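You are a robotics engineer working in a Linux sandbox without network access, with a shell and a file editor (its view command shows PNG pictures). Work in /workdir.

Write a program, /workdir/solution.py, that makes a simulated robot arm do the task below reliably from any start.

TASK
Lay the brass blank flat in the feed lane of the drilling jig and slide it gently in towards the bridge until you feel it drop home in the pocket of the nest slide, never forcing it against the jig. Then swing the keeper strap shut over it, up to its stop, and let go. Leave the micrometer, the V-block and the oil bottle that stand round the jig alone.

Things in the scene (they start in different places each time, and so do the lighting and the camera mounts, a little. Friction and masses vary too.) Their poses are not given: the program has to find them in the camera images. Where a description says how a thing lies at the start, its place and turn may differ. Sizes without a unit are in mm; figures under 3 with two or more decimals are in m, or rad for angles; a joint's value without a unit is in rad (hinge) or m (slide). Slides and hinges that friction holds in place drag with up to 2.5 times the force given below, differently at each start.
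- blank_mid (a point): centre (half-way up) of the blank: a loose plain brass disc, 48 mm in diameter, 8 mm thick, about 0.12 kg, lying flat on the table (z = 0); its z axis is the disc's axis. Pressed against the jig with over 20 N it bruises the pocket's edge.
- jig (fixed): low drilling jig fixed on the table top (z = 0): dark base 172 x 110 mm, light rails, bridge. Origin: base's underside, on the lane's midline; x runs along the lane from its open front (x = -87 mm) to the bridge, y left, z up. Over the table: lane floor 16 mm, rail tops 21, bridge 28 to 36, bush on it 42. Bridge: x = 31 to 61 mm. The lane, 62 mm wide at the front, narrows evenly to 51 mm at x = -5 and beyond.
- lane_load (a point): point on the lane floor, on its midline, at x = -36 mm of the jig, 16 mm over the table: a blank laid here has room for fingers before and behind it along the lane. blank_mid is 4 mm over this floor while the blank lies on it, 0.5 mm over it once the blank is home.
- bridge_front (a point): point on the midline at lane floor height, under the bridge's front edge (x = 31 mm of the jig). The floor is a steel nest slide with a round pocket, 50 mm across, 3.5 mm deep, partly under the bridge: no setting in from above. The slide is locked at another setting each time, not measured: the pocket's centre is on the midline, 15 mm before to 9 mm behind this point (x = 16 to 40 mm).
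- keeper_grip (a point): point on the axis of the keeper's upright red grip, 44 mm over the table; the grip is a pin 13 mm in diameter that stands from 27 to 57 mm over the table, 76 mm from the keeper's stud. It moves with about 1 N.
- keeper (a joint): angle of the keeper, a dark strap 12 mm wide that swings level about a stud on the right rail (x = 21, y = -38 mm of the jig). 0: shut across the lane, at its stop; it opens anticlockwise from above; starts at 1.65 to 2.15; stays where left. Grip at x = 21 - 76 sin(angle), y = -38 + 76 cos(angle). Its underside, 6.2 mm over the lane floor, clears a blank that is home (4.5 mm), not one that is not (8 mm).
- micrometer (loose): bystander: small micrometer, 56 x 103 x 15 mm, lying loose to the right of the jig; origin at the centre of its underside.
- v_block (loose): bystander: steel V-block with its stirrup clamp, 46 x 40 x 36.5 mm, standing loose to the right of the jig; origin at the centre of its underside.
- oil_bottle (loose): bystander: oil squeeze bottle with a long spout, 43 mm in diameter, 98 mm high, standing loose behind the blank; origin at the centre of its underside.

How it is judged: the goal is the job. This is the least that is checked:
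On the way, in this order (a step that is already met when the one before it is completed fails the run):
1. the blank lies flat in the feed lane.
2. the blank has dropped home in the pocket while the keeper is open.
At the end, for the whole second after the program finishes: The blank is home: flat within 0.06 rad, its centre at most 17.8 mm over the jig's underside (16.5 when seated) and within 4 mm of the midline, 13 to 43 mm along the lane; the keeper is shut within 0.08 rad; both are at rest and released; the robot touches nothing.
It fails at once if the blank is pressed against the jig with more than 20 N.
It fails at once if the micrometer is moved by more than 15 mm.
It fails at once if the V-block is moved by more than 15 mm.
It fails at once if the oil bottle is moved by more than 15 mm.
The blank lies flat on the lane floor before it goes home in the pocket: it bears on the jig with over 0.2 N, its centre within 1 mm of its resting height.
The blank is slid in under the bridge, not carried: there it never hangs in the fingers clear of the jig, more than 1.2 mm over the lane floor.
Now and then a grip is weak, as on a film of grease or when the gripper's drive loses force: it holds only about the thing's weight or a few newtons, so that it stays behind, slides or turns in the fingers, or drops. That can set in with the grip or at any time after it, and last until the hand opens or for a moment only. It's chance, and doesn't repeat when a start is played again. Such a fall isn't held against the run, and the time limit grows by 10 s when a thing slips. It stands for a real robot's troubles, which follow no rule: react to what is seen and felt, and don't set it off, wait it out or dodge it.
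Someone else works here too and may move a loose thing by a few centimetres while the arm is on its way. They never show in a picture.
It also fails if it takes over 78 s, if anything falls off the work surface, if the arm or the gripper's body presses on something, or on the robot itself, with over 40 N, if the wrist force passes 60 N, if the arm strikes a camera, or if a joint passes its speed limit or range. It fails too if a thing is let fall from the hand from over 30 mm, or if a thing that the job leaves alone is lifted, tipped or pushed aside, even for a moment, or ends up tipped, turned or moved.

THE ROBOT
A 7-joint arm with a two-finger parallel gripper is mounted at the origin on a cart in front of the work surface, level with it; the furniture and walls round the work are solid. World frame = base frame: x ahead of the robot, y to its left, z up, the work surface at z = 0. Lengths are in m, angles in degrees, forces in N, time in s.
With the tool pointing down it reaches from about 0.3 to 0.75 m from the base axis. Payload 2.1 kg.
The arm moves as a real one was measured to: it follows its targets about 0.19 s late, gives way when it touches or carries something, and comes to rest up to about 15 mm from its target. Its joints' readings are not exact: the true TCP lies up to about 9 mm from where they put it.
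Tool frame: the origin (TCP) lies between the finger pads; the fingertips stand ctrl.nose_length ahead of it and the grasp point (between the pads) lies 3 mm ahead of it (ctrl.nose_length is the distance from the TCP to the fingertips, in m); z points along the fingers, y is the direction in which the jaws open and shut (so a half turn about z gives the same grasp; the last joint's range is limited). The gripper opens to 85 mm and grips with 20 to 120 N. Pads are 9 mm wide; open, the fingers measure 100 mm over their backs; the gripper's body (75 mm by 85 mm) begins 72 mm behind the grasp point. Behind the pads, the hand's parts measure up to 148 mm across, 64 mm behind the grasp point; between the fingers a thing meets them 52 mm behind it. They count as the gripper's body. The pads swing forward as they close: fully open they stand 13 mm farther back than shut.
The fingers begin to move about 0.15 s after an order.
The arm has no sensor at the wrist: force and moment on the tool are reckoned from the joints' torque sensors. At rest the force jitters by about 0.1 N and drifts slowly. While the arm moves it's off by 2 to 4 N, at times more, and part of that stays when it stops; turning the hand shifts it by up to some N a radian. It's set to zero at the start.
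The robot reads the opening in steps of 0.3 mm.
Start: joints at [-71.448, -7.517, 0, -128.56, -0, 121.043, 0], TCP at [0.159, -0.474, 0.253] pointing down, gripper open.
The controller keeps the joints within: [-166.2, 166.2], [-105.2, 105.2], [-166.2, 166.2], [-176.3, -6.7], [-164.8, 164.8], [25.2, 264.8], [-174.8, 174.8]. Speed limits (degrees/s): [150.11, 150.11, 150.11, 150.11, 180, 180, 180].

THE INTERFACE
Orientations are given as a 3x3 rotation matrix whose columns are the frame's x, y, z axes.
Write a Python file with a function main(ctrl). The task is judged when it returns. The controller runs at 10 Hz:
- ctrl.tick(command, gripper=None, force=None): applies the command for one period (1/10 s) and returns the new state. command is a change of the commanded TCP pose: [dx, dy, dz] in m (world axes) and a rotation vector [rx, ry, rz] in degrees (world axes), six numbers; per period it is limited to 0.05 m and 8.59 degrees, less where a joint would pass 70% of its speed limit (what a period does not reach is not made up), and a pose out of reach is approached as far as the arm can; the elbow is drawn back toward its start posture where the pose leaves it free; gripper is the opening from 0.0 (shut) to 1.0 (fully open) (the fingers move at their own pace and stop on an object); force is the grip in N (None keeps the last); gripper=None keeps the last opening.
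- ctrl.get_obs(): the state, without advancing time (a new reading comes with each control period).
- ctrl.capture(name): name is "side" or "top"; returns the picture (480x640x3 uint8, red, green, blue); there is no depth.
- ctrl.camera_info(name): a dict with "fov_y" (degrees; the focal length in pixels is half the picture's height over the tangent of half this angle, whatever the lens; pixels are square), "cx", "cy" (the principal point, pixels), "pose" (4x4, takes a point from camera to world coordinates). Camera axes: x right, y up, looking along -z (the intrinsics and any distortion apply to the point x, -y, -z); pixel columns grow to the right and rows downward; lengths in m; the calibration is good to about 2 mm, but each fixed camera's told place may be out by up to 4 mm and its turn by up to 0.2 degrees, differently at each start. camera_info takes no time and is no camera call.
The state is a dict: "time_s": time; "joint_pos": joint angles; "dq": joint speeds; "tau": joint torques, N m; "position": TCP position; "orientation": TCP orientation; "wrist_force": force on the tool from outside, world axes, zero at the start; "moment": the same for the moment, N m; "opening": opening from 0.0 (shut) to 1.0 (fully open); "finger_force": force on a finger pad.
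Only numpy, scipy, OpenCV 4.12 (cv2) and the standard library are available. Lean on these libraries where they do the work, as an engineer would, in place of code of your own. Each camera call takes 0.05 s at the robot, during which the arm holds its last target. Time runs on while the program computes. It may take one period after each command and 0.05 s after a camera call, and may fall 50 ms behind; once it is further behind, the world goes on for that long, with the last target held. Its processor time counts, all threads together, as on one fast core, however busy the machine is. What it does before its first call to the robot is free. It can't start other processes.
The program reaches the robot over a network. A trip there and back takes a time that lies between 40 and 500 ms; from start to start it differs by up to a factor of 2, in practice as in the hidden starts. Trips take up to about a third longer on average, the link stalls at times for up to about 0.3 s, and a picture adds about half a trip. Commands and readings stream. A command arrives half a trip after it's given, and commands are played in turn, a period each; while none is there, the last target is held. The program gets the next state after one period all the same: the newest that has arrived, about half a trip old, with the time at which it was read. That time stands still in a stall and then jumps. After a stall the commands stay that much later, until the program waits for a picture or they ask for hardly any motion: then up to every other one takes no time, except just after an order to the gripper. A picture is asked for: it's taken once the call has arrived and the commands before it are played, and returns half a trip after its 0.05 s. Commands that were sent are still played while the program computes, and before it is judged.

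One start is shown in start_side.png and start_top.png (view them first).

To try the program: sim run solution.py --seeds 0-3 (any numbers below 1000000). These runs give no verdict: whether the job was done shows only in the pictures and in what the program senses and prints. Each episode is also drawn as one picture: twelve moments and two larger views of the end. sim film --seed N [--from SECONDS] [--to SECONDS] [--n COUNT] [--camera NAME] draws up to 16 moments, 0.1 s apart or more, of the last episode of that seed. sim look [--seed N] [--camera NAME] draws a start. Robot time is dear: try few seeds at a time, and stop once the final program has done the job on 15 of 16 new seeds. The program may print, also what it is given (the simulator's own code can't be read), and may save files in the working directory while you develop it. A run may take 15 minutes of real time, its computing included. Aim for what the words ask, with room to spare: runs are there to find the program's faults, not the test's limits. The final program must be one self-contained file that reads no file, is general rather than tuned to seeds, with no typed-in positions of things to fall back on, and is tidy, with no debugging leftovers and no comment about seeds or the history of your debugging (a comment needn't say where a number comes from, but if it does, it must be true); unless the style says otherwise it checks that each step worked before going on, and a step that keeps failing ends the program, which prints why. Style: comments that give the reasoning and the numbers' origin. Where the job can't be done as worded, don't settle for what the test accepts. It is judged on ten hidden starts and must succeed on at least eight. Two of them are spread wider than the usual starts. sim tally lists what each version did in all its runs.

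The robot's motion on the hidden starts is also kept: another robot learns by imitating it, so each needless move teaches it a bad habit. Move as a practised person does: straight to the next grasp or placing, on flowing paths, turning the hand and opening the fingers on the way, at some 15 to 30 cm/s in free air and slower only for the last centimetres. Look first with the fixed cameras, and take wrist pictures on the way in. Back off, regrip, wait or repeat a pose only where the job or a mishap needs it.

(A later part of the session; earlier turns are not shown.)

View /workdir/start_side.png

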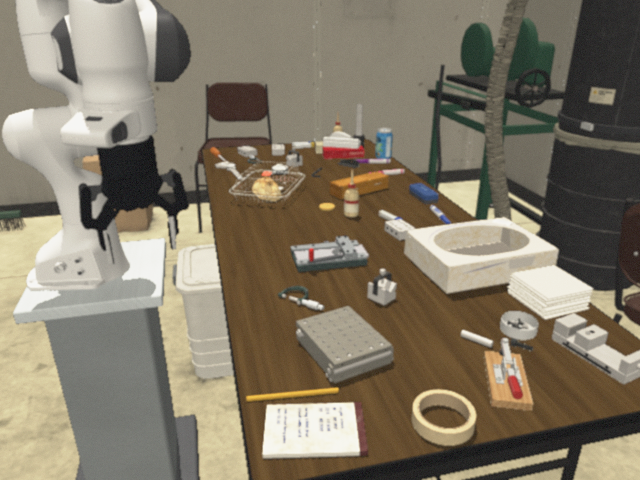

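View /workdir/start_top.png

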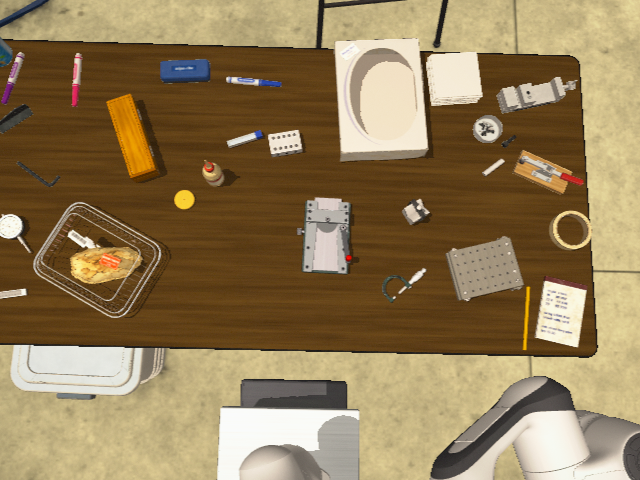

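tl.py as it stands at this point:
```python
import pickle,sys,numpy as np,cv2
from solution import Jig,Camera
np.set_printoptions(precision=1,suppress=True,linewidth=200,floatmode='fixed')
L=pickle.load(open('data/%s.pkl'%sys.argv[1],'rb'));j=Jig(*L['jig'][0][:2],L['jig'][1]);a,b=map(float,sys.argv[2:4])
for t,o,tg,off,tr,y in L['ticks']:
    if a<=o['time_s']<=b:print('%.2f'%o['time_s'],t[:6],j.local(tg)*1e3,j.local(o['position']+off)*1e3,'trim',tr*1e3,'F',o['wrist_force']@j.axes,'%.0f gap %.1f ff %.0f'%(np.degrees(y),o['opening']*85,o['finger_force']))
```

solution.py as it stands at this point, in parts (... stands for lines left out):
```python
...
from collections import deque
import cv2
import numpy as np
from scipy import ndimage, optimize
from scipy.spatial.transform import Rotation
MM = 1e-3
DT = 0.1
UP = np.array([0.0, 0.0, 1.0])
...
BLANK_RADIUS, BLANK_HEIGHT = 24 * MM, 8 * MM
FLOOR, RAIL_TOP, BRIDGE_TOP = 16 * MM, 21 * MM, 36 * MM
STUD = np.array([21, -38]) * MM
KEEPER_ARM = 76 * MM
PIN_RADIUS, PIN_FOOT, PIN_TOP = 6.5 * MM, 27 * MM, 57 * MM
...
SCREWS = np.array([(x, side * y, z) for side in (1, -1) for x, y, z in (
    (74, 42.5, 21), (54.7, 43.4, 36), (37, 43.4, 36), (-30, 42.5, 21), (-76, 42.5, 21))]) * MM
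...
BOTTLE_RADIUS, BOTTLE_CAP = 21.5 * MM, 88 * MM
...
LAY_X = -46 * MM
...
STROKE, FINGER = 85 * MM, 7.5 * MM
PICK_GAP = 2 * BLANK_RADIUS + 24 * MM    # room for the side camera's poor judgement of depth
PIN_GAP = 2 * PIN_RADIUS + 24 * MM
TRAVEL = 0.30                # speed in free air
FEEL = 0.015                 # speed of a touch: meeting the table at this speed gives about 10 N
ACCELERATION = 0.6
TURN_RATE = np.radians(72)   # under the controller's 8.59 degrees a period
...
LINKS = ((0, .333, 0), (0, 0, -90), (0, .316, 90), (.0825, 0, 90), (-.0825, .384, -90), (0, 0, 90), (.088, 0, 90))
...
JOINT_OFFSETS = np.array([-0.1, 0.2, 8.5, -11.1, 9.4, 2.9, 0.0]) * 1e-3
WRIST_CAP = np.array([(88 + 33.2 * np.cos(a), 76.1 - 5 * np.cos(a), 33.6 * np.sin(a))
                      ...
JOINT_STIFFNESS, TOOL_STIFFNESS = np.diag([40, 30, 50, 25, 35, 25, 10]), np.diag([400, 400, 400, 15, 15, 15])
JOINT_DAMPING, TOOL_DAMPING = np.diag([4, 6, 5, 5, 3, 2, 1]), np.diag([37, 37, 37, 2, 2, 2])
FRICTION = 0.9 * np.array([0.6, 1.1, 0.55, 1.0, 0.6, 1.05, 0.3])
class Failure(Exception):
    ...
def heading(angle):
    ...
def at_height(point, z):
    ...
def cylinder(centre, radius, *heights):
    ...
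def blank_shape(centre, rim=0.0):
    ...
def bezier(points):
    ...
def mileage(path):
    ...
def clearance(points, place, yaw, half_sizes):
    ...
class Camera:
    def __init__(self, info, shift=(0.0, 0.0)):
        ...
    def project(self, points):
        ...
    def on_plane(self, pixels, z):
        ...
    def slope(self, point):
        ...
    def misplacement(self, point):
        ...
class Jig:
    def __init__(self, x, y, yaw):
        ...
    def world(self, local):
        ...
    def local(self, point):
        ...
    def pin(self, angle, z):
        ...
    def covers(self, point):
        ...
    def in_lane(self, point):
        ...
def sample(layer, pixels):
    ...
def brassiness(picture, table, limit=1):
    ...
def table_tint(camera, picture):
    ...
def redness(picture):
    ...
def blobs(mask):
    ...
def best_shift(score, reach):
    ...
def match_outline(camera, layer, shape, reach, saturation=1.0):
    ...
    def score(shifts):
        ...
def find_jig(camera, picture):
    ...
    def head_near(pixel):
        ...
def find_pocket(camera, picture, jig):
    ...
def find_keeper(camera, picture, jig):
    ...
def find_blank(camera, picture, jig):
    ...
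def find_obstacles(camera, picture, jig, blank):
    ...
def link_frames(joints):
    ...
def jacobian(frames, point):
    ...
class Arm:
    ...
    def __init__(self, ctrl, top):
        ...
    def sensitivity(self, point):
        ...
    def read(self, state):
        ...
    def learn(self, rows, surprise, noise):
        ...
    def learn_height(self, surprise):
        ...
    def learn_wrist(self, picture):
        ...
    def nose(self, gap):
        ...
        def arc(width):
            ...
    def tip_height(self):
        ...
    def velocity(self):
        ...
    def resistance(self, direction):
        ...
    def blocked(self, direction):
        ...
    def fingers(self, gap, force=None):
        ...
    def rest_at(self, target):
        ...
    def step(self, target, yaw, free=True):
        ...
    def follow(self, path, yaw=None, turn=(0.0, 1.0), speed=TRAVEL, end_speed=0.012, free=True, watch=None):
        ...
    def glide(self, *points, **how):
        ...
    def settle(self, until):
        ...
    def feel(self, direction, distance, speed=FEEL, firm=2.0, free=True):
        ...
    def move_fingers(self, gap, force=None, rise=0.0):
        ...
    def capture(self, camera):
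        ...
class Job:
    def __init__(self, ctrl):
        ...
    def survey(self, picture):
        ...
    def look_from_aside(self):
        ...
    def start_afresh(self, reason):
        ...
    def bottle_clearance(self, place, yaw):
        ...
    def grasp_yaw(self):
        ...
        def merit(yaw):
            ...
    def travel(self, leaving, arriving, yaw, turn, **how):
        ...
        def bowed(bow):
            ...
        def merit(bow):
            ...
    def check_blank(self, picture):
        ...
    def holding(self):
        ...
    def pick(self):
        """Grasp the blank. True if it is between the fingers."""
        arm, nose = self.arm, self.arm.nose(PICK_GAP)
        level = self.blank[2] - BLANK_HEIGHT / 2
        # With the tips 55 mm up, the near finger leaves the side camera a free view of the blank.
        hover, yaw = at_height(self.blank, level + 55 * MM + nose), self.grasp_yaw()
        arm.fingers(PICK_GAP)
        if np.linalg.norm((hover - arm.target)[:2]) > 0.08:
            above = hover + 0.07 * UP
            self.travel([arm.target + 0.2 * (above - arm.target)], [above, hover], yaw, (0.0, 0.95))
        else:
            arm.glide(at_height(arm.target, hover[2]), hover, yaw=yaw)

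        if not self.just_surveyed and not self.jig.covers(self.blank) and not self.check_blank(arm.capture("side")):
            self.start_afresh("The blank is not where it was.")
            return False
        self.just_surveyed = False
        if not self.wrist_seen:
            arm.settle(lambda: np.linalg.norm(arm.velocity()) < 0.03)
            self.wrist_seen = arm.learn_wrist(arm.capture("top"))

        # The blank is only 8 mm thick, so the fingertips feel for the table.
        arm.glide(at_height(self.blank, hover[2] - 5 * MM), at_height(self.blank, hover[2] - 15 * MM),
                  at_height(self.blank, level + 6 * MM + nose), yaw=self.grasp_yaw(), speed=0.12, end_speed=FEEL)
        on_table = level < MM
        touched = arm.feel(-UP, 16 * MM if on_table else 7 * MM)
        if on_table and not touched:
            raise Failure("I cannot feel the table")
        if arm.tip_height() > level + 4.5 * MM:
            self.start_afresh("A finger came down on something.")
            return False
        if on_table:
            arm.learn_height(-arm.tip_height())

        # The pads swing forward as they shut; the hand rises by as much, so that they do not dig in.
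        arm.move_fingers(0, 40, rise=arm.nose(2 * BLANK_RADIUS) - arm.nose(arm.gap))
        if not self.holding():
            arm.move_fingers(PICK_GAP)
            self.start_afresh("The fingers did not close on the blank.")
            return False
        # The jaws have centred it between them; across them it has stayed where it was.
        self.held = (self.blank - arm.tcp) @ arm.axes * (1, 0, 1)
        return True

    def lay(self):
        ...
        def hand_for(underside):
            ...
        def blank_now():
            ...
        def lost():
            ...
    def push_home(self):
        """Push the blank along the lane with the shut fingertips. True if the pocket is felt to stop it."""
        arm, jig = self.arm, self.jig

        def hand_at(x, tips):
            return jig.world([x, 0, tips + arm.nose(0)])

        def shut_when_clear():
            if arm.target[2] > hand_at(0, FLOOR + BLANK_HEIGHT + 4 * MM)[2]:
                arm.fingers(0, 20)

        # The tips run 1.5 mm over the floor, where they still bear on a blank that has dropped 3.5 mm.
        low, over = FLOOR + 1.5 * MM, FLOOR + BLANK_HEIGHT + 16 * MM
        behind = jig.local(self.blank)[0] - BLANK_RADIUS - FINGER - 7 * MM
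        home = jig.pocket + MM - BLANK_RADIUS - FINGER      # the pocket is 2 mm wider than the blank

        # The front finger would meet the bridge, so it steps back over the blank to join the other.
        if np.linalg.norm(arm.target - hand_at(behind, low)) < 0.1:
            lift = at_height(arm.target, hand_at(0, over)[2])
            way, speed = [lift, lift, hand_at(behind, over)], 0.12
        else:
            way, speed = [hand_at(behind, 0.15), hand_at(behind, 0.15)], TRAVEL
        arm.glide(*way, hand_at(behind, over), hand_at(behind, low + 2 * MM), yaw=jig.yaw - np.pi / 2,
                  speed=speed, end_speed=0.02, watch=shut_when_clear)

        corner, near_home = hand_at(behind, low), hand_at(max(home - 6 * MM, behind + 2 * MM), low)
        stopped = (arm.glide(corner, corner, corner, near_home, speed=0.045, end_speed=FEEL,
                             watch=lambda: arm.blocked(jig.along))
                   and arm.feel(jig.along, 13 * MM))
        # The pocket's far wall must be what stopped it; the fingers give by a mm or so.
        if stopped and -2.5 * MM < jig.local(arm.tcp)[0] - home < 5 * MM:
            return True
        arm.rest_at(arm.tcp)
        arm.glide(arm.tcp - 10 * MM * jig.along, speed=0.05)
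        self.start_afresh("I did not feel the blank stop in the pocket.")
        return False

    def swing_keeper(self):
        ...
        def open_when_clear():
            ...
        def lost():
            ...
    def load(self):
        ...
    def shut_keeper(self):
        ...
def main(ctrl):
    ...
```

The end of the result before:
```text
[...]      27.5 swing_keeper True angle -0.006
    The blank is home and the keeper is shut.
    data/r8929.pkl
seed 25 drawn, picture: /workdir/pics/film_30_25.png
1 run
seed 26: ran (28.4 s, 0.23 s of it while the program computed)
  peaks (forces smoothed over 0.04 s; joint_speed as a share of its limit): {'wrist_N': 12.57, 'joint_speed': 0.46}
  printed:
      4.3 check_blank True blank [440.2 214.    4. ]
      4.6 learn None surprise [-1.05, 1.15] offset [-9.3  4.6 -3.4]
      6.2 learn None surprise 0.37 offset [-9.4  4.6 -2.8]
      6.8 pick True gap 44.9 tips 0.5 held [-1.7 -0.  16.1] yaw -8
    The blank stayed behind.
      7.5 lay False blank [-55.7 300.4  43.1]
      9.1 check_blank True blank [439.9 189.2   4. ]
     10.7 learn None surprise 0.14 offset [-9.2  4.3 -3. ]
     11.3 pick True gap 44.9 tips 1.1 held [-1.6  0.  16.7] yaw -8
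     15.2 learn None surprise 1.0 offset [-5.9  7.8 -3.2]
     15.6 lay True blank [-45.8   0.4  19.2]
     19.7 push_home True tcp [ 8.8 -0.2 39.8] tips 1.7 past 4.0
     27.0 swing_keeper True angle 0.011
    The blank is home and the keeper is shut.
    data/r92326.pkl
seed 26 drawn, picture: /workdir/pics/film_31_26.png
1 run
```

```bash
cd /workdir; python3 - <<'E'
s=open('solution.py').read()
def rep(a,b):
    global s
    assert s.count(a)==1,a
    s=s.replace(a,b)
rep('''        self.held = (self.blank - arm.tcp) @ arm.axes * (1, 0, 1)
''','''        # If it lay tilted or raised, the fingertips reach as low as its underside would.
        across, _, ahead = (self.blank - arm.tcp) @ arm.axes
        self.held = np.array([across, 0, max(ahead, arm.nose(2 * BLANK_RADIUS) - BLANK_HEIGHT / 2)])
''')
rep("arm.feel(jig.along, 13 * MM))","arm.feel(jig.along, 15 * MM))")
rep("the fingers give by a mm or so.","the fingers give by about 2 mm.")
rep("- home < 5 * MM","- home < 7 * MM")
open('solution.py','w').write(s)
E
. mk.sh;  mk 0 0 "('rail',.008)"; sim run dev.py --seeds 27; mk 0 0 "('drop',.19)"; sim run dev.py --seeds 28;  python3 tl.py r92326 6.5 9.2 | cut -c1-150; sim film --seed 25 --from 6 --to 28 --n 16
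```

```text
seed 27: ran (24.22 s, 0.27 s of it while the program computed)
  peaks (forces smoothed over 0.04 s; joint_speed as a share of its limit): {'wrist_N': 15.38, 'joint_speed': 0.47}; upsets: ['blank was moved 32 mm at 2.6 s']
  printed:
      4.0 check_blank True blank [391.4 165.2   4. ]
      4.3 learn None surprise [0.7, -1.95] offset [-3.2  1.6 -3.5]
      6.1 learn None surprise 0.47 offset [-3.3  0.8 -2.5]
      6.7 pick True gap 44.9 tips 1.3 held [-1.7  0.  16.9] yaw -6
     10.6 learn None surprise 1.32 offset [-0.9  3.6 -2.5]
     11.1 lay True blank [-42.1   0.1  19.1]
     15.1 push_home True tcp [10.9 -0.1 39.2] tips 1.1 past 3.1
     22.9 swing_keeper True angle -0.007
    The blank is home and the keeper is shut.
    data/r60523.pkl
seed 27 drawn, picture: /workdir/pics/film_32_27.png
1 run
seed 28: ran (31.89 s, 0.29 s of it while the program computed)
  peaks (forces smoothed over 0.04 s; joint_speed as a share of its limit): {'wrist_N': 13.21, 'joint_speed': 0.44}
  printed:
      4.2 check_blank True blank [495.8 165.4   4. ]
      4.5 learn None surprise [-2.1, 0.35] offset [-7.4  8.  -3.4]
      6.0 learn None surprise 0.31 offset [-7.5  7.9 -2.9]
      6.7 pick True gap 44.6 tips 0.6 held [-2.   0.  16.2] yaw -11
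    The blank slipped out of the fingers.
     10.6 start_afresh None blank [524.1  62.6   4. ] local [-135.1  115.7    4. ]
     10.6 lay False blank [-265.3 -317.5  150.5]
     14.6 learn None surprise 0.12 offset [-6.5  8.9 -3.2]
     15.2 pick True gap 44.6 tips 0.9 held [-2.4  0.  16.6] yaw -13
     19.2 learn None surprise 0.91 offset [-4.5 10.2 -3.6]
     19.6 lay True blank [-46.7   0.5  19.4]
     23.5 push_home True tcp [-10.9   0.6  40. ] tips 1.7 past 1.9
     30.5 swing_keeper True angle -0.007
    The blank is home and the keeper is shut.
    data/r9618.pkl
seed 28 drawn, picture: /workdir/pics/film_33_28.png
1 run
6.55 move_f [-67.4 319.8  19.1] [-66.0 323.3  18.2] trim [1.8 1.9 1.1] F [-0.3  2.7  0.0] -8 gap 52.3 ff 1
6.65 move_f [-67.4 319.8  19.1] [-65.1 322.9  20.4] trim [1.8 1.9 1.1] F [ 0.2  1.2 -1.9] -8 gap 44.9 ff 44
6.75 move_f [-67.4 319.8  19.1] [-65.3 320.7  20.1] trim [1.8 1.9 1.1] F [ 0.2  1.9 -3.0] -8 gap 44.9 ff 44
6.85 lay [-67.4 319.8  25.1] [-65.8 319.2  19.6] trim [1.6 1.7 1.0] F [ 1.7  2.0 -2.1] -8 gap 45.3 ff 38
6.95 lay [-67.4 319.3  37.1] [-66.2 318.7  19.1] trim [1.5 1.8 0.9] F [1.1 2.1 1.1] -8 gap 46.6 ff 15
7.05 lay [-67.1 314.8  54.4] [-66.6 318.9  19.3] trim [1.4 1.8 0.9] F [ 0.7  0.9 -2.3] -8 gap 46.6 ff 14
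7.15 lay [-65.8 296.4  69.0] [-67.2 319.5  21.6] trim [1.4 1.7 0.9] F [ 1.0 -0.2 -2.9] -12 gap 46.6 ff 14
7.25 lay [-64.0 269.1  75.7] [-66.7 318.7  29.0] trim [1.3 1.6 0.9] F [ 0.6  2.0 -4.7] -19 gap 46.6 ff 13
7.35 lay [-62.0 241.1  78.7] [-64.9 314.6  42.5] trim [1.2 1.5 0.9] F [ 1.3  1.9 -1.7] -26 gap 37.6 ff 0
7.45 lay [-60.1 212.9  80.1] [-62.0 302.3  59.4] trim [1.1 1.5 0.9] F [-0.6  3.4  0.2] -33 gap 13.4 ff 0
7.55 pick [-60.4 218.2  82.9] [-59.1 280.0  73.7] trim [1.1 1.4 0.9] F [1.2 2.0 0.1] -32 gap 0.0 ff 0
7.65 pick [-61.1 228.8  88.5] [-57.0 251.2  82.3] trim [1.1 1.4 0.9] F [-0.3  2.6 -0.5] -30 gap 0.0 ff 0
7.75 pick [-62.0 244.8  96.7] [-56.2 223.8  85.4] trim [1.0 1.3 0.9] F [-0.0  0.3 -0.5] -27 gap 3.7 ff 0
7.84 pick [-63.4 266.7 106.4] [-56.1 210.6  85.8] trim [1.0 1.3 0.9] F [ 0.9  0.4 -1.1] -22 gap 17.1 ff 0
7.95 pick [-64.8 289.9 112.4] [-57.3 214.0  86.9] trim [0.9 1.2 0.9] F [ 1.8 -1.6 -3.1] -18 gap 33.2 ff 0
8.05 pick [-65.8 308.0 108.8] [-59.7 230.3  91.1] trim [0.9 1.2 0.9] F [ 0.6 -1.8 -2.1] -14 gap 48.3 ff 0
8.15 pick [-66.4 316.6  98.5] [-61.0 254.4  99.3] trim [0.8 1.2 0.9] F [-0.2 -0.5 -2.0] -12 gap 63.1 ff 0
8.25 pick [-66.6 319.7  89.3] [-62.1 280.4 107.5] trim [0.8 1.2 0.9] F [ 0.2  0.0 -0.3] -10 gap 72.1 ff 0
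8.35 pick [-66.6 320.9  82.3] [-63.7 302.5 110.1] trim [0.8 1.2 0.9] F [0.7 0.8 0.0] -9 gap 72.1 ff 0
8.45 pick [-66.7 321.4  77.2] [-67.4 315.5 104.6] trim [0.8 1.2 0.9] F [-0.3  1.2  0.9] -8 gap 72.1 ff 0
8.55 pick [-66.7 321.6  73.5] [-69.0 321.2  94.9] trim [0.8 1.1 0.9] F [ 0.6  1.4 -0.9] -8 gap 72.1 ff 0
8.64 pick [-66.7 321.7  70.8] [-69.0 322.8  85.4] trim [0.8 1.1 0.9] F [-1.1  0.1 -0.8] -8 gap 72.1 ff 0
8.74 pick [-66.7 321.7  68.9] [-69.3 323.3  76.6] trim [0.9 1.1 0.9] F [0.8 1.7 0.4] -8 gap 72.1 ff 0
8.85 pick [-66.7 321.7  68.2] [-69.5 323.0  70.4] trim [1.0 1.0 0.9] F [ 0.2  1.3 -0.7] -8 gap 72.1 ff 0
9.18 pick [-67.5 315.9  66.8] [-68.5 320.7  65.3] trim [1.3 1.1 1.3] F [-0.2  1.8 -0.6] -8 gap 72.1 ff 0
picture: /workdir/pics/part_0_25.png
```

View /workdir/pics/part_0_25.png

```bash
cd /workdir; python3 tl.py r60523 8.8 23 | cut -c1-150
```

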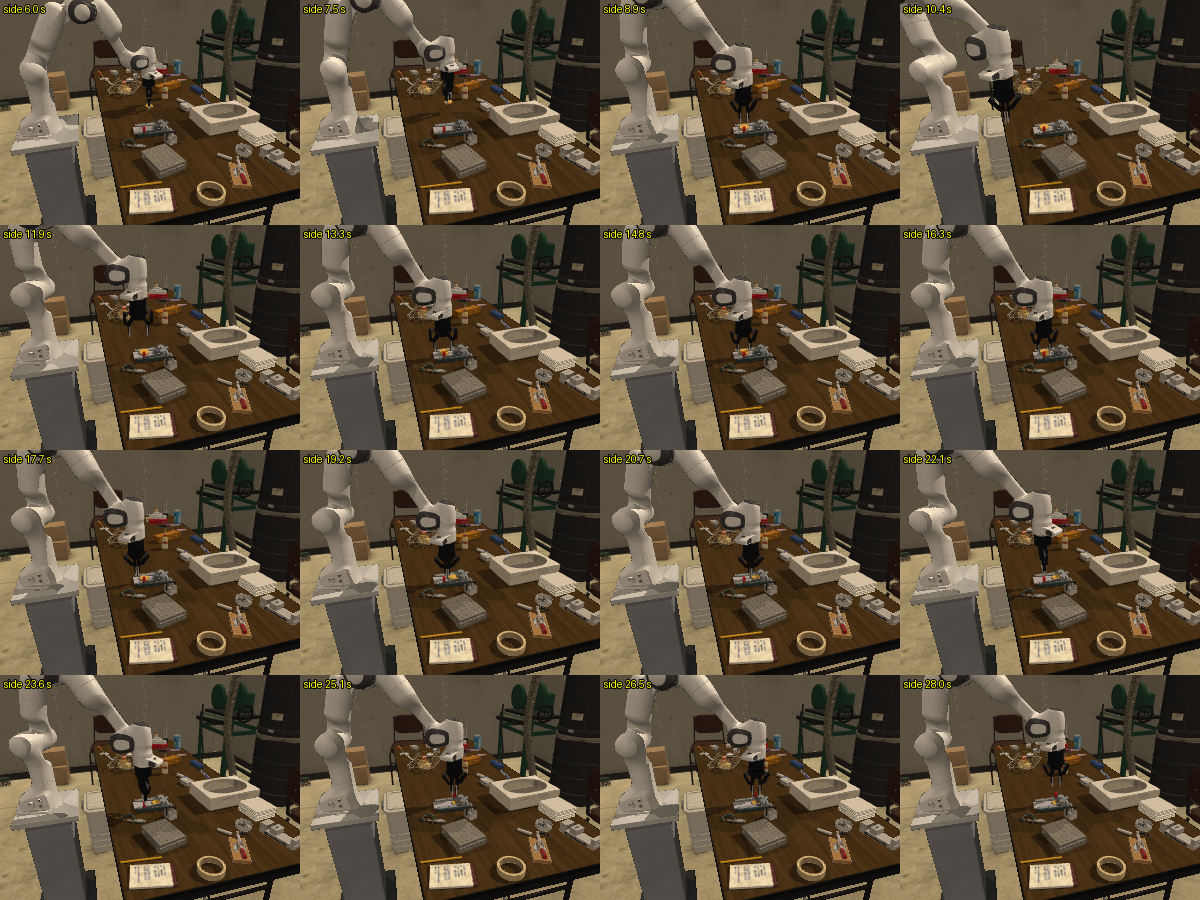

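```text
8.82 lay [-46.0   6.3  47.3] [-48.7   7.9  57.9] trim [1.1 1.0 0.9] F [-1.3 -2.0 -1.2] -96 gap 44.9 ff 44
8.92 lay [-46.0   6.3  46.9] [-48.4   5.4  52.4] trim [1.1 1.0 0.9] F [-1.3 -1.0 -0.9] -96 gap 44.9 ff 44
9.03 feel [-46.0   6.3  45.8] [-48.6   4.5  47.2] trim [1.2 1.0 0.9] F [-0.8  0.6  1.1] -96 gap 44.9 ff 44
9.12 feel [-46.0   6.3  44.7] [-48.7   4.3  44.2] trim [1.4 1.1 0.9] F [-0.9  0.7  0.7] -96 gap 44.9 ff 44
9.22 feel [-46.0   6.3  43.6] [-48.6   4.2  42.4] trim [1.7 1.3 1.1] F [-1.4 -0.1  1.2] -96 gap 44.9 ff 44
9.32 feel [-46.0   6.3  42.5] [-48.4   4.1  41.5] trim [2.0 1.5 1.3] F [-1.0 -0.7  0.6] -96 gap 44.9 ff 44
9.43 feel [-46.0   6.3  41.4] [-48.2   4.3  40.9] trim [2.3 1.7 1.6] F [-0.7 -0.9  1.7] -96 gap 44.9 ff 44
9.52 feel [-46.0   6.3  40.3] [-48.1   4.7  40.4] trim [2.6 2.0 1.8] F [-0.5 -2.1  2.5] -96 gap 44.9 ff 44
9.62 feel [-46.0   6.3  39.2] [-48.0   5.2  39.6] trim [3.0 2.1 2.0] F [-0.4 -2.2  1.6] -96 gap 44.9 ff 44
9.72 feel [-46.0   6.3  38.1] [-48.0   5.7  38.6] trim [3.3 2.3 2.1] F [-0.9 -2.5  2.8] -96 gap 44.9 ff 44
9.82 feel [-46.0   6.3  37.0] [-47.8   5.7  37.8] trim [3.6 2.3 2.2] F [-1.2 -2.1  1.7] -96 gap 44.9 ff 44
9.92 feel [-46.0   6.3  35.9] [-47.6   5.6  37.0] trim [3.8 2.4 2.2] F [-1.2 -2.7  1.3] -96 gap 44.9 ff 44
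10.03 feel [-46.0   6.3  34.8] [-47.3   5.6  36.1] trim [4.1 2.4 2.2] F [-2.1 -2.0  0.0] -96 gap 44.9 ff 44
10.12 feel [-46.0   6.3  33.7] [-46.8   5.6  35.9] trim [4.2 2.5 2.2] F [-1.5 -2.4  0.3] -96 gap 44.9 ff 44
10.22 feel [-46.0   6.3  32.6] [-46.2   5.6  35.8] trim [4.2 2.5 2.2] F [-2.6 -2.3  2.1] -96 gap 44.9 ff 44
10.32 feel [-46.0   6.3  31.5] [-45.7   5.5  35.8] trim [4.2 2.5 2.2] F [-2.8 -2.7  2.5] -96 gap 44.9 ff 44
10.42 feel [-46.0   6.3  30.4] [-45.3   5.5  35.7] trim [4.2 2.5 2.2] F [-4.1 -2.3  3.1] -96 gap 44.9 ff 44
10.52 feel [-46.0   6.3  29.3] [-44.7   5.5  35.7] trim [4.2 2.5 2.2] F [-4.2 -2.5  2.9] -96 gap 44.9 ff 44
10.62 feel [-46.0   6.3  28.2] [-44.2   5.4  35.6] trim [4.2 2.5 2.2] F [-4.1 -2.6  3.6] -96 gap 44.9 ff 44
10.72 move_f [-43.7   5.2  36.1] [-42.9   5.2  36.1] trim [4.2 2.5 2.2] F [-4.5 -1.6  4.3] -96 gap 44.9 ff 44
10.82 move_f [-43.7   5.2  36.1] [-42.3   5.1  36.0] trim [4.2 2.5 2.2] F [-4.5 -1.0  5.6] -96 gap 44.9 ff 44
10.92 move_f [-43.7   5.2  36.1] [-42.3   5.1  36.0] trim [4.2 2.5 2.2] F [-4.6 -1.1  6.8] -96 gap 44.9 ff 45
11.03 move_f [-43.7   5.2  36.1] [-42.2   5.4  36.0] trim [4.2 2.5 2.2] F [-1.7 -0.4  0.1] -96 gap 55.7 ff 0
11.12 move_f [-43.7   5.2  36.1] [-42.2   6.4  36.0] trim [4.2 2.5 2.2] F [-1.9  0.4 -0.2] -96 gap 58.0 ff 0
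11.22 push_h [-43.7   5.2  42.1] [-42.1   7.1  36.0] trim [4.0 2.4 2.2] F [-1.7  0.1 -0.1] -96 gap 58.0 ff 0
11.32 push_h [-46.1   4.9  53.8] [-42.1   7.4  36.1] trim [3.9 2.2 2.2] F [-2.2 -0.2 -0.3] -96 gap 58.0 ff 0
11.43 push_h [-56.0   3.6  59.8] [-42.0   7.4  36.2] trim [3.8 2.2 2.2] F [-2.0 -0.3 -0.4] -96 gap 58.0 ff 0
11.52 push_h [-67.8   2.0  60.4] [-42.4   7.4  37.7] trim [3.6 2.1 2.2] F [-1.5  0.4 -0.8] -96 gap 58.0 ff 0
11.62 push_h [-77.1   0.7  57.9] [-42.9   7.0  43.2] trim [3.5 2.0 2.2] F [-1.5 -0.2 -1.0] -96 gap 58.0 ff 0
11.72 push_h [-81.3   0.1  52.5] [-45.5   6.0  52.5] trim [3.5 1.9 2.2] F [-0.5  0.1 -1.1] -96 gap 47.3 ff 0
11.82 push_h [-82.1   0.0  47.5] [-51.9   4.5  60.0] trim [3.5 1.9 2.2] F [ 1.0 -0.7  0.3] -96 gap 32.2 ff 0
11.93 push_h [-82.2   0.0  43.9] [-63.2   2.9  62.1] trim [3.4 1.9 2.2] F [-0.6  0.8  0.8] -96 gap 17.4 ff 0
12.02 push_h [-82.2  -0.0  41.5] [-73.2   1.7  59.9] trim [3.4 1.9 2.2] F [-0.2 -0.2  1.3] -96 gap 3.7 ff 0
12.12 push_h [-78.9  -0.0  39.7] [-80.4   1.0  55.3] trim [3.4 1.9 2.1] F [-1.0 -1.2 -0.8] -96 gap 0.0 ff 0
12.22 push_h [-74.5  -0.0  39.6] [-84.2   0.7  51.1] trim [3.4 1.8 2.1] F [-1.7 -0.9  0.7] -96 gap 0.0 ff 0
12.32 push_h [-70.0  -0.0  39.5] [-84.9   0.5  47.1] trim [3.5 1.8 2.1] F [-3.0 -0.1  0.5] -96 gap 0.0 ff 0
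12.42 push_h [-65.5  -0.0  39.5] [-84.4   0.6  42.5] trim [3.7 1.7 2.1] F [-3.4 -0.4  1.5] -96 gap 0.0 ff 0
12.53 push_h [-61.0   0.0  39.5] [-79.8   0.6  39.4] trim [3.8 1.6 2.1] F [-1.8 -1.0  0.1] -96 gap 0.0 ff 0
12.62 push_h [-56.5  -0.0  39.5] [-74.2   0.6  38.1] trim [3.8 1.5 2.1] F [-1.9 -0.7 -0.1] -96 gap 0.0 ff 0
12.72 push_h [-52.0  -0.0  39.5] [-70.3   0.6  38.2] trim [3.8 1.5 2.3] F [-2.5  1.2 -1.2] -96 gap -0.0 ff 0
12.82 push_h [-47.5  -0.0  39.5] [-64.3   0.5  40.1] trim [3.7 1.4 2.4] F [-1.6  0.6 -0.3] -96 gap -0.0 ff 0
12.93 push_h [-43.0  -0.0  39.5] [-58.0   0.4  40.8] trim [3.7 1.3 2.3] F [-0.6  0.7  0.6] -96 gap -0.0 ff 0
13.03 push_h [-38.5   0.0  39.5] [-52.7   0.1  40.5] trim [3.7 1.3 2.2] F [-1.8 -1.1  1.5] -96 gap -0.0 ff 0
13.12 push_h [-34.0  -0.0  39.5] [-48.4  -0.1  40.0] trim [3.6 1.3 2.1] F [-2.3  0.7 -0.5] -96 gap -0.0 ff 0
13.22 push_h [-29.5  -0.0  39.5] [-44.0  -0.3  39.7] trim [3.6 1.2 2.1] F [-0.9  0.1  0.3] -96 gap -0.0 ff 0
13.32 push_h [-25.0  -0.0  39.5] [-39.1  -0.5  39.6] trim [3.6 1.3 2.1] F [-1.9 -0.8  0.2] -96 gap -0.0 ff 0
13.42 push_h [-20.5  -0.0  39.5] [-35.1  -0.6  39.5] trim [3.6 1.3 2.1] F [-2.6  0.0  1.9] -96 gap -0.0 ff 0
13.52 push_h [-16.0   0.0  39.5] [-30.6  -0.5  39.5] trim [3.5 1.3 2.1] F [-1.8 -0.1  0.5] -96 gap -0.0 ff 0
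13.62 push_h [-11.5  -0.0  39.5] [-26.2  -0.4  39.6] trim [3.5 1.3 2.1] F [-1.6  0.2 -1.2] -96 gap -0.0 ff 0
13.72 push_h [-7.0 -0.0 39.5] [-21.4  -0.4  39.6] trim [3.5 1.3 2.1] F [-3.6  0.7  0.6] -96 gap -0.0 ff 0
13.82 push_h [-3.0  0.0 39.5] [-16.9  -0.3  39.6] trim [3.5 1.4 2.1] F [-1.1  0.5 -0.7] -96 gap -0.0 ff 0
13.92 push_h [-0.2  0.0 39.5] [-12.8  -0.2  39.5] trim [3.5 1.4 2.1] F [-1.6  0.1 -0.7] -96 gap -0.0 ff 0
14.02 push_h [ 1.8  0.0 39.5] [-8.4 -0.2 39.5] trim [3.4 1.4 2.1] F [-0.4 -0.1 -0.5] -96 gap -0.0 ff 0
14.12 feel [ 3.2  0.0 39.5] [-3.8 -0.3 39.5] trim [3.4 1.4 2.1] F [-1.9  0.9 -0.4] -96 gap -0.0 ff 0
14.22 feel [ 4.7 -0.0 39.5] [-0.1 -0.3 39.5] trim [3.4 1.4 2.1] F [-2.5 -0.7  0.1] -96 gap -0.0 ff 0
14.32 feel [ 6.2 -0.0 39.5] [ 2.5 -0.3 39.4] trim [3.4 1.4 2.1] F [-1.5 -0.2 -0.7] -96 gap -0.0 ff 0
14.43 feel [ 7.7 -0.0 39.5] [ 4.8 -0.3 39.4] trim [3.4 1.5 2.1] F [ 0.0 -0.4 -0.6] -96 gap 0.0 ff 0
14.52 feel [ 9.2 -0.0 39.5] [ 6.4 -0.3 39.3] trim [3.4 1.5 2.1] F [-1.2 -0.1 -1.0] -96 gap -0.0 ff 0
14.62 feel [10.7 -0.0 39.5] [ 7.9 -0.2 39.3] trim [3.4 1.5 2.1] F [-0.9  0.4 -0.8] -96 gap 0.0 ff 0
14.72 feel [12.2 -0.0 39.5] [ 9.3 -0.1 39.3] trim [3.4 1.5 2.1] F [-1.3  1.3 -0.4] -96 gap -0.0 ff 0
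14.82 feel [13.7 -0.0 39.5] [10.5 -0.1 39.3] trim [3.3 1.6 2.2] F [-2.7  1.6 -0.4] -96 gap -0.0 ff 1
14.92 feel [15.2 -0.0 39.5] [10.6 -0.1 39.2] trim [3.3 1.6 2.2] F [-3.3  1.4  0.4] -96 gap -0.0 ff 1
15.03 feel [16.7 -0.0 39.5] [10.7 -0.1 39.2] trim [3.3 1.6 2.2] F [-4.0  0.8 -0.0] -96 gap -0.0 ff 1
15.12 feel [18.2 -0.0 39.5] [10.9 -0.1 39.2] trim [3.3 1.6 2.2] F [-5.0  0.5  0.2] -96 gap -0.0 ff 1
15.22 swing_ [ 5.7 -0.1 41.5] [11.0 -0.2 39.2] trim [3.3 1.5 2.2] F [-5.5  0.4  0.6] -96 gap -0.0 ff 2
15.32 swing_ [ 3.3 -0.6 49.3] [11.2 -0.2 39.2] trim [3.3 1.5 2.2] F [-6.2  0.2  0.7] -92 gap -0.0 ff 2
15.43 swing_ [ 1.8 -1.8 57.2] [11.0 -0.2 39.1] trim [3.3 1.5 2.2] F [-4.6  0.1  1.2] -85 gap -0.0 ff 1
15.53 swing_ [ 0.0 -3.8 65.0] [ 9.7 -0.1 39.4] trim [3.2 1.5 2.2] F [-2.1 -0.3 -0.9] -78 gap -0.0 ff 0
15.62 swing_ [-2.1 -6.7 72.3] [ 6.3  1.1 42.5] trim [3.2 1.5 2.2] F [-1.7 -0.2 -1.3] -70 gap 0.0 ff 0
15.72 swing_ [ -4.9 -10.5  78.9] [ 5.9  2.0 49.2] trim [3.1 1.5 2.2] F [ 0.1 -0.3  0.1] -63 gap 0.0 ff 0
15.82 swing_ [ -8.1 -15.2  84.7] [ 5.2  1.4 57.7] trim [3.0 1.4 2.2] F [-2.1  1.8 -0.7] -56 gap 0.0 ff 0
15.93 swing_ [-11.7 -20.6  89.7] [ 4.0 -0.8 66.7] trim [2.8 1.2 2.1] F [-1.1  1.0 -1.9] -49 gap 0.0 ff 0
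16.02 swing_ [-15.7 -26.5  93.8] [ 2.2 -3.9 74.3] trim [2.7 1.1 2.1] F [ 0.2  0.6 -1.7] -42 gap 9.7 ff 0
16.12 swing_ [-19.8 -32.6  97.1] [-0.7 -8.7 82.1] trim [2.5 1.0 2.0] F [-1.2  2.3 -0.8] -34 gap 25.8 ff 0
16.23 swing_ [-24.1 -39.0  99.8] [ -4.1 -14.2  87.9] trim [2.4 0.9 1.9] F [-1.1  1.4 -0.3] -27 gap 36.9 ff 0
16.32 swing_ [-28.5 -45.6 101.9] [ -8.1 -20.7  92.6] trim [2.2 0.9 1.7] F [-0.9  1.7  0.3] -20 gap 36.9 ff 0
16.42 swing_ [-33.0 -52.3 103.3] [-11.9 -26.7  96.2] trim [2.0 0.9 1.6] F [-1.6  2.4  0.0] -13 gap 36.9 ff 0
16.52 swing_ [-37.5 -59.1 103.8] [-16.6 -33.4  99.4] trim [1.9 0.9 1.5] F [-0.4  4.3  0.4] -6 gap 36.9 ff 0
16.62 swing_ [-42.0 -65.8 102.7] [-20.7 -39.1 101.6] trim [1.7 1.0 1.4] F [0.3 1.6 0.3] 2 gap 36.9 ff 0
16.72 swing_ [-45.3 -70.8  97.5] [-25.3 -45.5 103.4] trim [1.6 1.0 1.3] F [0.4 3.1 0.8] 9 gap 36.9 ff 0
16.82 swing_ [-46.4 -72.3  89.6] [-31.0 -52.1 103.8] trim [1.5 1.1 1.3] F [-0.0  3.0  0.4] 16 gap 36.9 ff 0
16.93 swing_ [-46.6 -72.6  81.4] [-37.4 -59.3 103.0] trim [1.4 1.1 1.2] F [ 0.3  3.2 -0.7] 21 gap 36.9 ff 0
17.02 swing_ [-46.6 -72.7  75.5] [-42.1 -65.3 100.7] trim [1.4 1.1 1.3] F [-0.0  4.2  1.8] 21 gap 36.9 ff 0
17.12 swing_ [-46.6 -72.7  71.1] [-45.5 -69.6  96.0] trim [1.4 1.1 1.3] F [-1.2  4.7  2.2] 21 gap 36.9 ff 0
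17.22 swing_ [-46.6 -72.7  68.0] [-46.9 -71.6  89.6] trim [1.4 1.0 1.3] F [-1.2  4.2  3.3] 21 gap 36.9 ff 0
17.32 swing_ [-46.6 -72.7  65.8] [-47.7 -72.4  81.5] trim [1.4 1.0 1.3] F [-2.3  3.3  1.1] 21 gap 36.9 ff 0
17.43 swing_ [-46.6 -72.7  64.2] [-48.0 -72.4  73.5] trim [1.5 1.0 1.3] F [-1.7  2.1  0.3] 21 gap 36.9 ff 0
17.52 settle [-46.6 -72.7  64.2] [-48.1 -72.6  68.5] trim [1.5 0.9 1.3] F [-2.2  2.9  1.3] 21 gap 36.9 ff 0
17.62 move_f [-46.6 -72.7  64.2] [-48.2 -72.7  64.8] trim [1.5 0.9 1.3] F [-2.9  3.3  0.9] 21 gap 36.9 ff 0
17.72 move_f [-46.6 -72.7  64.2] [-48.4 -72.8  62.6] trim [1.5 0.9 1.3] F [-2.4  3.5 -0.3] 21 gap 36.9 ff 0
17.82 move_f [-46.6 -72.7  64.2] [-48.4 -72.8  61.7] trim [1.5 0.9 1.3] F [-3.0  3.9 -0.0] 21 gap 36.9 ff 0
17.92 move_f [-46.6 -72.7  64.2] [-47.4 -73.0  61.7] trim [1.5 0.9 1.3] F [-3.7  4.0 -0.1] 21 gap 27.5 ff 0
18.02 move_f [-46.6 -72.7  64.2] [-46.2 -73.3  62.2] trim [1.5 0.9 1.3] F [-4.4  2.3 -1.8] 21 gap 12.4 ff 3
18.07 move_f [-46.6 -72.7  64.2] [-46.2 -73.3  62.4] trim [1.5 0.9 1.3] F [-2.0  2.5 -3.6] 21 gap 11.4 ff 23
18.07 move_f [-46.6 -72.7  64.2] [-46.2 -73.3  62.4] trim [1.5 0.9 1.3] F [-2.0  2.5 -3.6] 21 gap 11.4 ff 23
18.32 move_f [-46.6 -72.7  64.2] [-46.2 -73.3  62.5] trim [1.5 0.9 1.3] F [-1.4  2.4 -4.8] 21 gap 11.4 ff 23
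18.42 swing_ [-49.1 -67.2  62.5] [-46.2 -73.2  62.4] trim [1.5 0.9 1.3] F [-1.5  2.4 -4.5] 17 gap 11.4 ff 23
18.52 swing_ [-52.2 -58.3  62.5] [-46.3 -73.2  62.4] trim [1.5 0.9 1.3] F [-1.7  2.2 -4.3] 10 gap 11.4 ff 23
18.62 swing_ [-54.2 -49.1  62.5] [-46.4 -73.0  62.3] trim [1.5 0.9 1.3] F [-0.9  2.0 -1.9] 2 gap 11.4 ff 23
18.72 swing_ [-55.0 -39.6  62.5] [-47.0 -71.7  62.3] trim [1.5 0.9 1.3] F [-1.6  2.2  1.3] -5 gap 11.4 ff 23
18.82 swing_ [-54.6 -30.2  62.5] [-49.5 -66.3  62.3] trim [1.5 0.9 1.3] F [-1.7  1.9  0.9] -12 gap 11.4 ff 23
18.93 swing_ [-53.0 -20.9  62.5] [-52.3 -58.0  62.3] trim [1.5 0.9 1.3] F [-2.0  1.8  1.1] -19 gap 11.4 ff 23
19.02 swing_ [-50.3 -11.8  62.5] [-54.2 -49.3  62.3] trim [1.5 0.9 1.3] F [-1.5  1.9  0.3] -26 gap 11.4 ff 23
19.12 swing_ [-46.5  -3.2  62.5] [-55.2 -39.7  62.2] trim [1.5 0.9 1.3] F [-0.3  2.4 -0.1] -34 gap 11.4 ff 23
19.22 swing_ [-41.7   4.9  62.5] [-54.9 -30.1  62.3] trim [1.5 0.9 1.3] F [-1.5  1.1  0.7] -41 gap 11.4 ff 23
19.32 swing_ [-35.9  12.4  62.5] [-53.3 -19.9  62.4] trim [1.5 0.9 1.3] F [ 0.7  1.6 -4.5] -48 gap 11.4 ff 22
19.43 swing_ [-29.2  19.0  62.5] [-50.6 -11.2  62.4] trim [1.5 0.9 1.3] F [-1.4  0.9 -1.8] -55 gap 11.4 ff 23
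19.52 swing_ [-21.7  24.8  62.5] [-46.7  -2.4  62.3] trim [1.5 0.9 1.3] F [-1.8  3.4  0.2] -62 gap 11.4 ff 23
19.62 swing_ [-13.6  29.7  62.5] [-41.6   6.3  62.3] trim [1.5 0.9 1.3] F [-2.4  2.4  0.7] -70 gap 11.4 ff 23
19.73 swing_ [-4.9 33.4 62.5] [-35.5  14.3  62.3] trim [1.5 0.9 1.3] F [-3.2  1.5  0.3] -77 gap 11.4 ff 23
19.82 swing_ [ 3.1 35.9 62.5] [-28.3  21.5  62.3] trim [1.5 0.9 1.3] F [-2.1  1.1  0.0] -83 gap 11.4 ff 23
19.92 swing_ [ 9.1 37.0 62.5] [-21.0  27.2  62.3] trim [1.5 0.9 1.3] F [-2.6  1.0  0.1] -88 gap 11.4 ff 23
20.02 swing_ [13.5 37.6 62.5] [-12.5  32.3  62.3] trim [1.5 0.9 1.3] F [-2.3  0.6 -0.0] -91 gap 11.4 ff 23
20.12 swing_ [16.6 37.9 62.5] [-3.9 36.0 62.3] trim [1.5 0.9 1.3] F [-3.6  0.3  0.3] -94 gap 11.4 ff 23
20.23 swing_ [18.9 38.0 62.5] [ 4.4 38.6 62.4] trim [1.5 0.9 1.3] F [-2.8  0.4  0.8] -95 gap 11.4 ff 24
20.32 swing_ [19.5 38.0 62.5] [10.3 39.9 62.4] trim [1.5 0.9 1.3] F [-2.1  0.1  0.5] -96 gap 11.4 ff 24
20.43 feel [21.0 38.0 62.5] [14.8 40.5 62.4] trim [1.5 0.9 1.3] F [-2.3  2.2  0.7] -96 gap 11.4 ff 23
20.52 feel [22.5 38.0 62.5] [17.8 40.8 62.3] trim [1.5 0.9 1.3] F [-2.7  0.2  1.1] -96 gap 11.4 ff 23
20.62 feel [24.0 38.0 62.5] [20.0 40.9 62.3] trim [1.5 0.9 1.3] F [-3.1  2.1  1.4] -96 gap 11.4 ff 23
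20.72 feel [25.5 38.0 62.5] [20.9 40.9 62.4] trim [1.5 0.9 1.3] F [-3.1  2.9  2.1] -96 gap 11.4 ff 24
20.82 feel [27.0 38.0 62.5] [21.4 40.9 62.4] trim [1.5 0.9 1.3] F [-4.0  2.3  2.1] -96 gap 11.4 ff 24
20.93 feel [28.5 38.0 62.5] [22.0 40.9 62.4] trim [1.5 0.9 1.3] F [-4.4  2.4  2.4] -96 gap 11.4 ff 24
21.02 feel [30.0 38.0 62.5] [22.6 40.9 62.4] trim [1.5 0.9 1.3] F [-4.9  2.0  2.4] -96 gap 11.4 ff 24
21.12 feel [31.5 38.0 62.5] [23.2 41.0 62.4] trim [1.5 0.9 1.3] F [-5.6  1.9  2.1] -96 gap 11.4 ff 24
21.23 feel [33.0 38.0 62.5] [23.7 40.9 62.4] trim [1.5 0.9 1.3] F [-6.7  1.2  3.4] -96 gap 11.4 ff 24
21.32 move_f [23.7 41.0 62.4] [23.8 41.0 62.4] trim [1.5 0.9 1.3] F [-7.2  1.3  3.1] -96 gap 11.4 ff 24
21.43 move_f [23.7 41.0 62.4] [23.9 41.0 62.4] trim [1.5 0.9 1.3] F [-7.5  1.6  3.1] -96 gap 11.4 ff 25
21.52 move_f [23.7 41.0 62.4] [23.9 41.0 62.3] trim [1.5 0.9 1.3] F [-7.4  1.8  3.6] -96 gap 11.4 ff 25
21.62 move_f [23.7 41.0 62.4] [23.6 41.1 61.9] trim [1.5 0.9 1.3] F [-1.4  0.1 -0.0] -96 gap 22.1 ff 0
21.72 move_f [23.7 41.0 62.4] [23.7 41.1 61.5] trim [1.5 0.9 1.3] F [-1.1  0.3 -0.1] -96 gap 26.8 ff 0
21.82 swing_ [23.7 41.0 68.4] [23.5 41.0 61.1] trim [1.5 0.9 1.5] F [-1.3  0.7 -0.8] -96 gap 26.8 ff 0
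21.93 swing_ [23.7 41.0 80.4] [23.4 41.1 60.9] trim [1.6 0.9 1.5] F [-1.2  0.4 -0.6] -96 gap 26.8 ff 0
22.02 swing_ [23.7 41.0 89.5] [23.4 41.1 61.0] trim [1.6 0.9 1.6] F [-1.4  0.4 -1.0] -96 gap 26.8 ff 0
22.12 swing_ [23.7 41.0 96.1] [24.3 41.1 62.6] trim [1.6 0.9 1.6] F [-1.5 -0.1 -1.3] -96 gap 26.8 ff 0
22.22 swing_ [ 23.7  41.0 100.9] [25.7 41.1 67.8] trim [1.6 0.9 1.6] F [-0.9  0.2 -1.0] -96 gap 26.8 ff 0
22.32 swing_ [ 23.7  41.0 104.4] [26.3 41.1 76.4] trim [1.5 0.9 1.6] F [-0.4 -0.5 -0.5] -96 gap 26.8 ff 0
22.42 swing_ [ 23.7  41.0 106.8] [26.8 41.1 86.5] trim [1.5 0.9 1.6] F [-0.3 -1.3 -0.8] -96 gap 26.8 ff 0
22.52 swing_ [ 23.7  41.0 108.6] [26.9 41.1 95.3] trim [1.4 0.9 1.6] F [-0.8 -0.0 -2.2] -96 gap 26.8 ff 0
22.62 swing_ [ 23.7  41.0 109.0] [ 27.2  41.1 102.5] trim [1.3 0.9 1.6] F [-2.0  0.9 -2.0] -96 gap 26.8 ff 0
```

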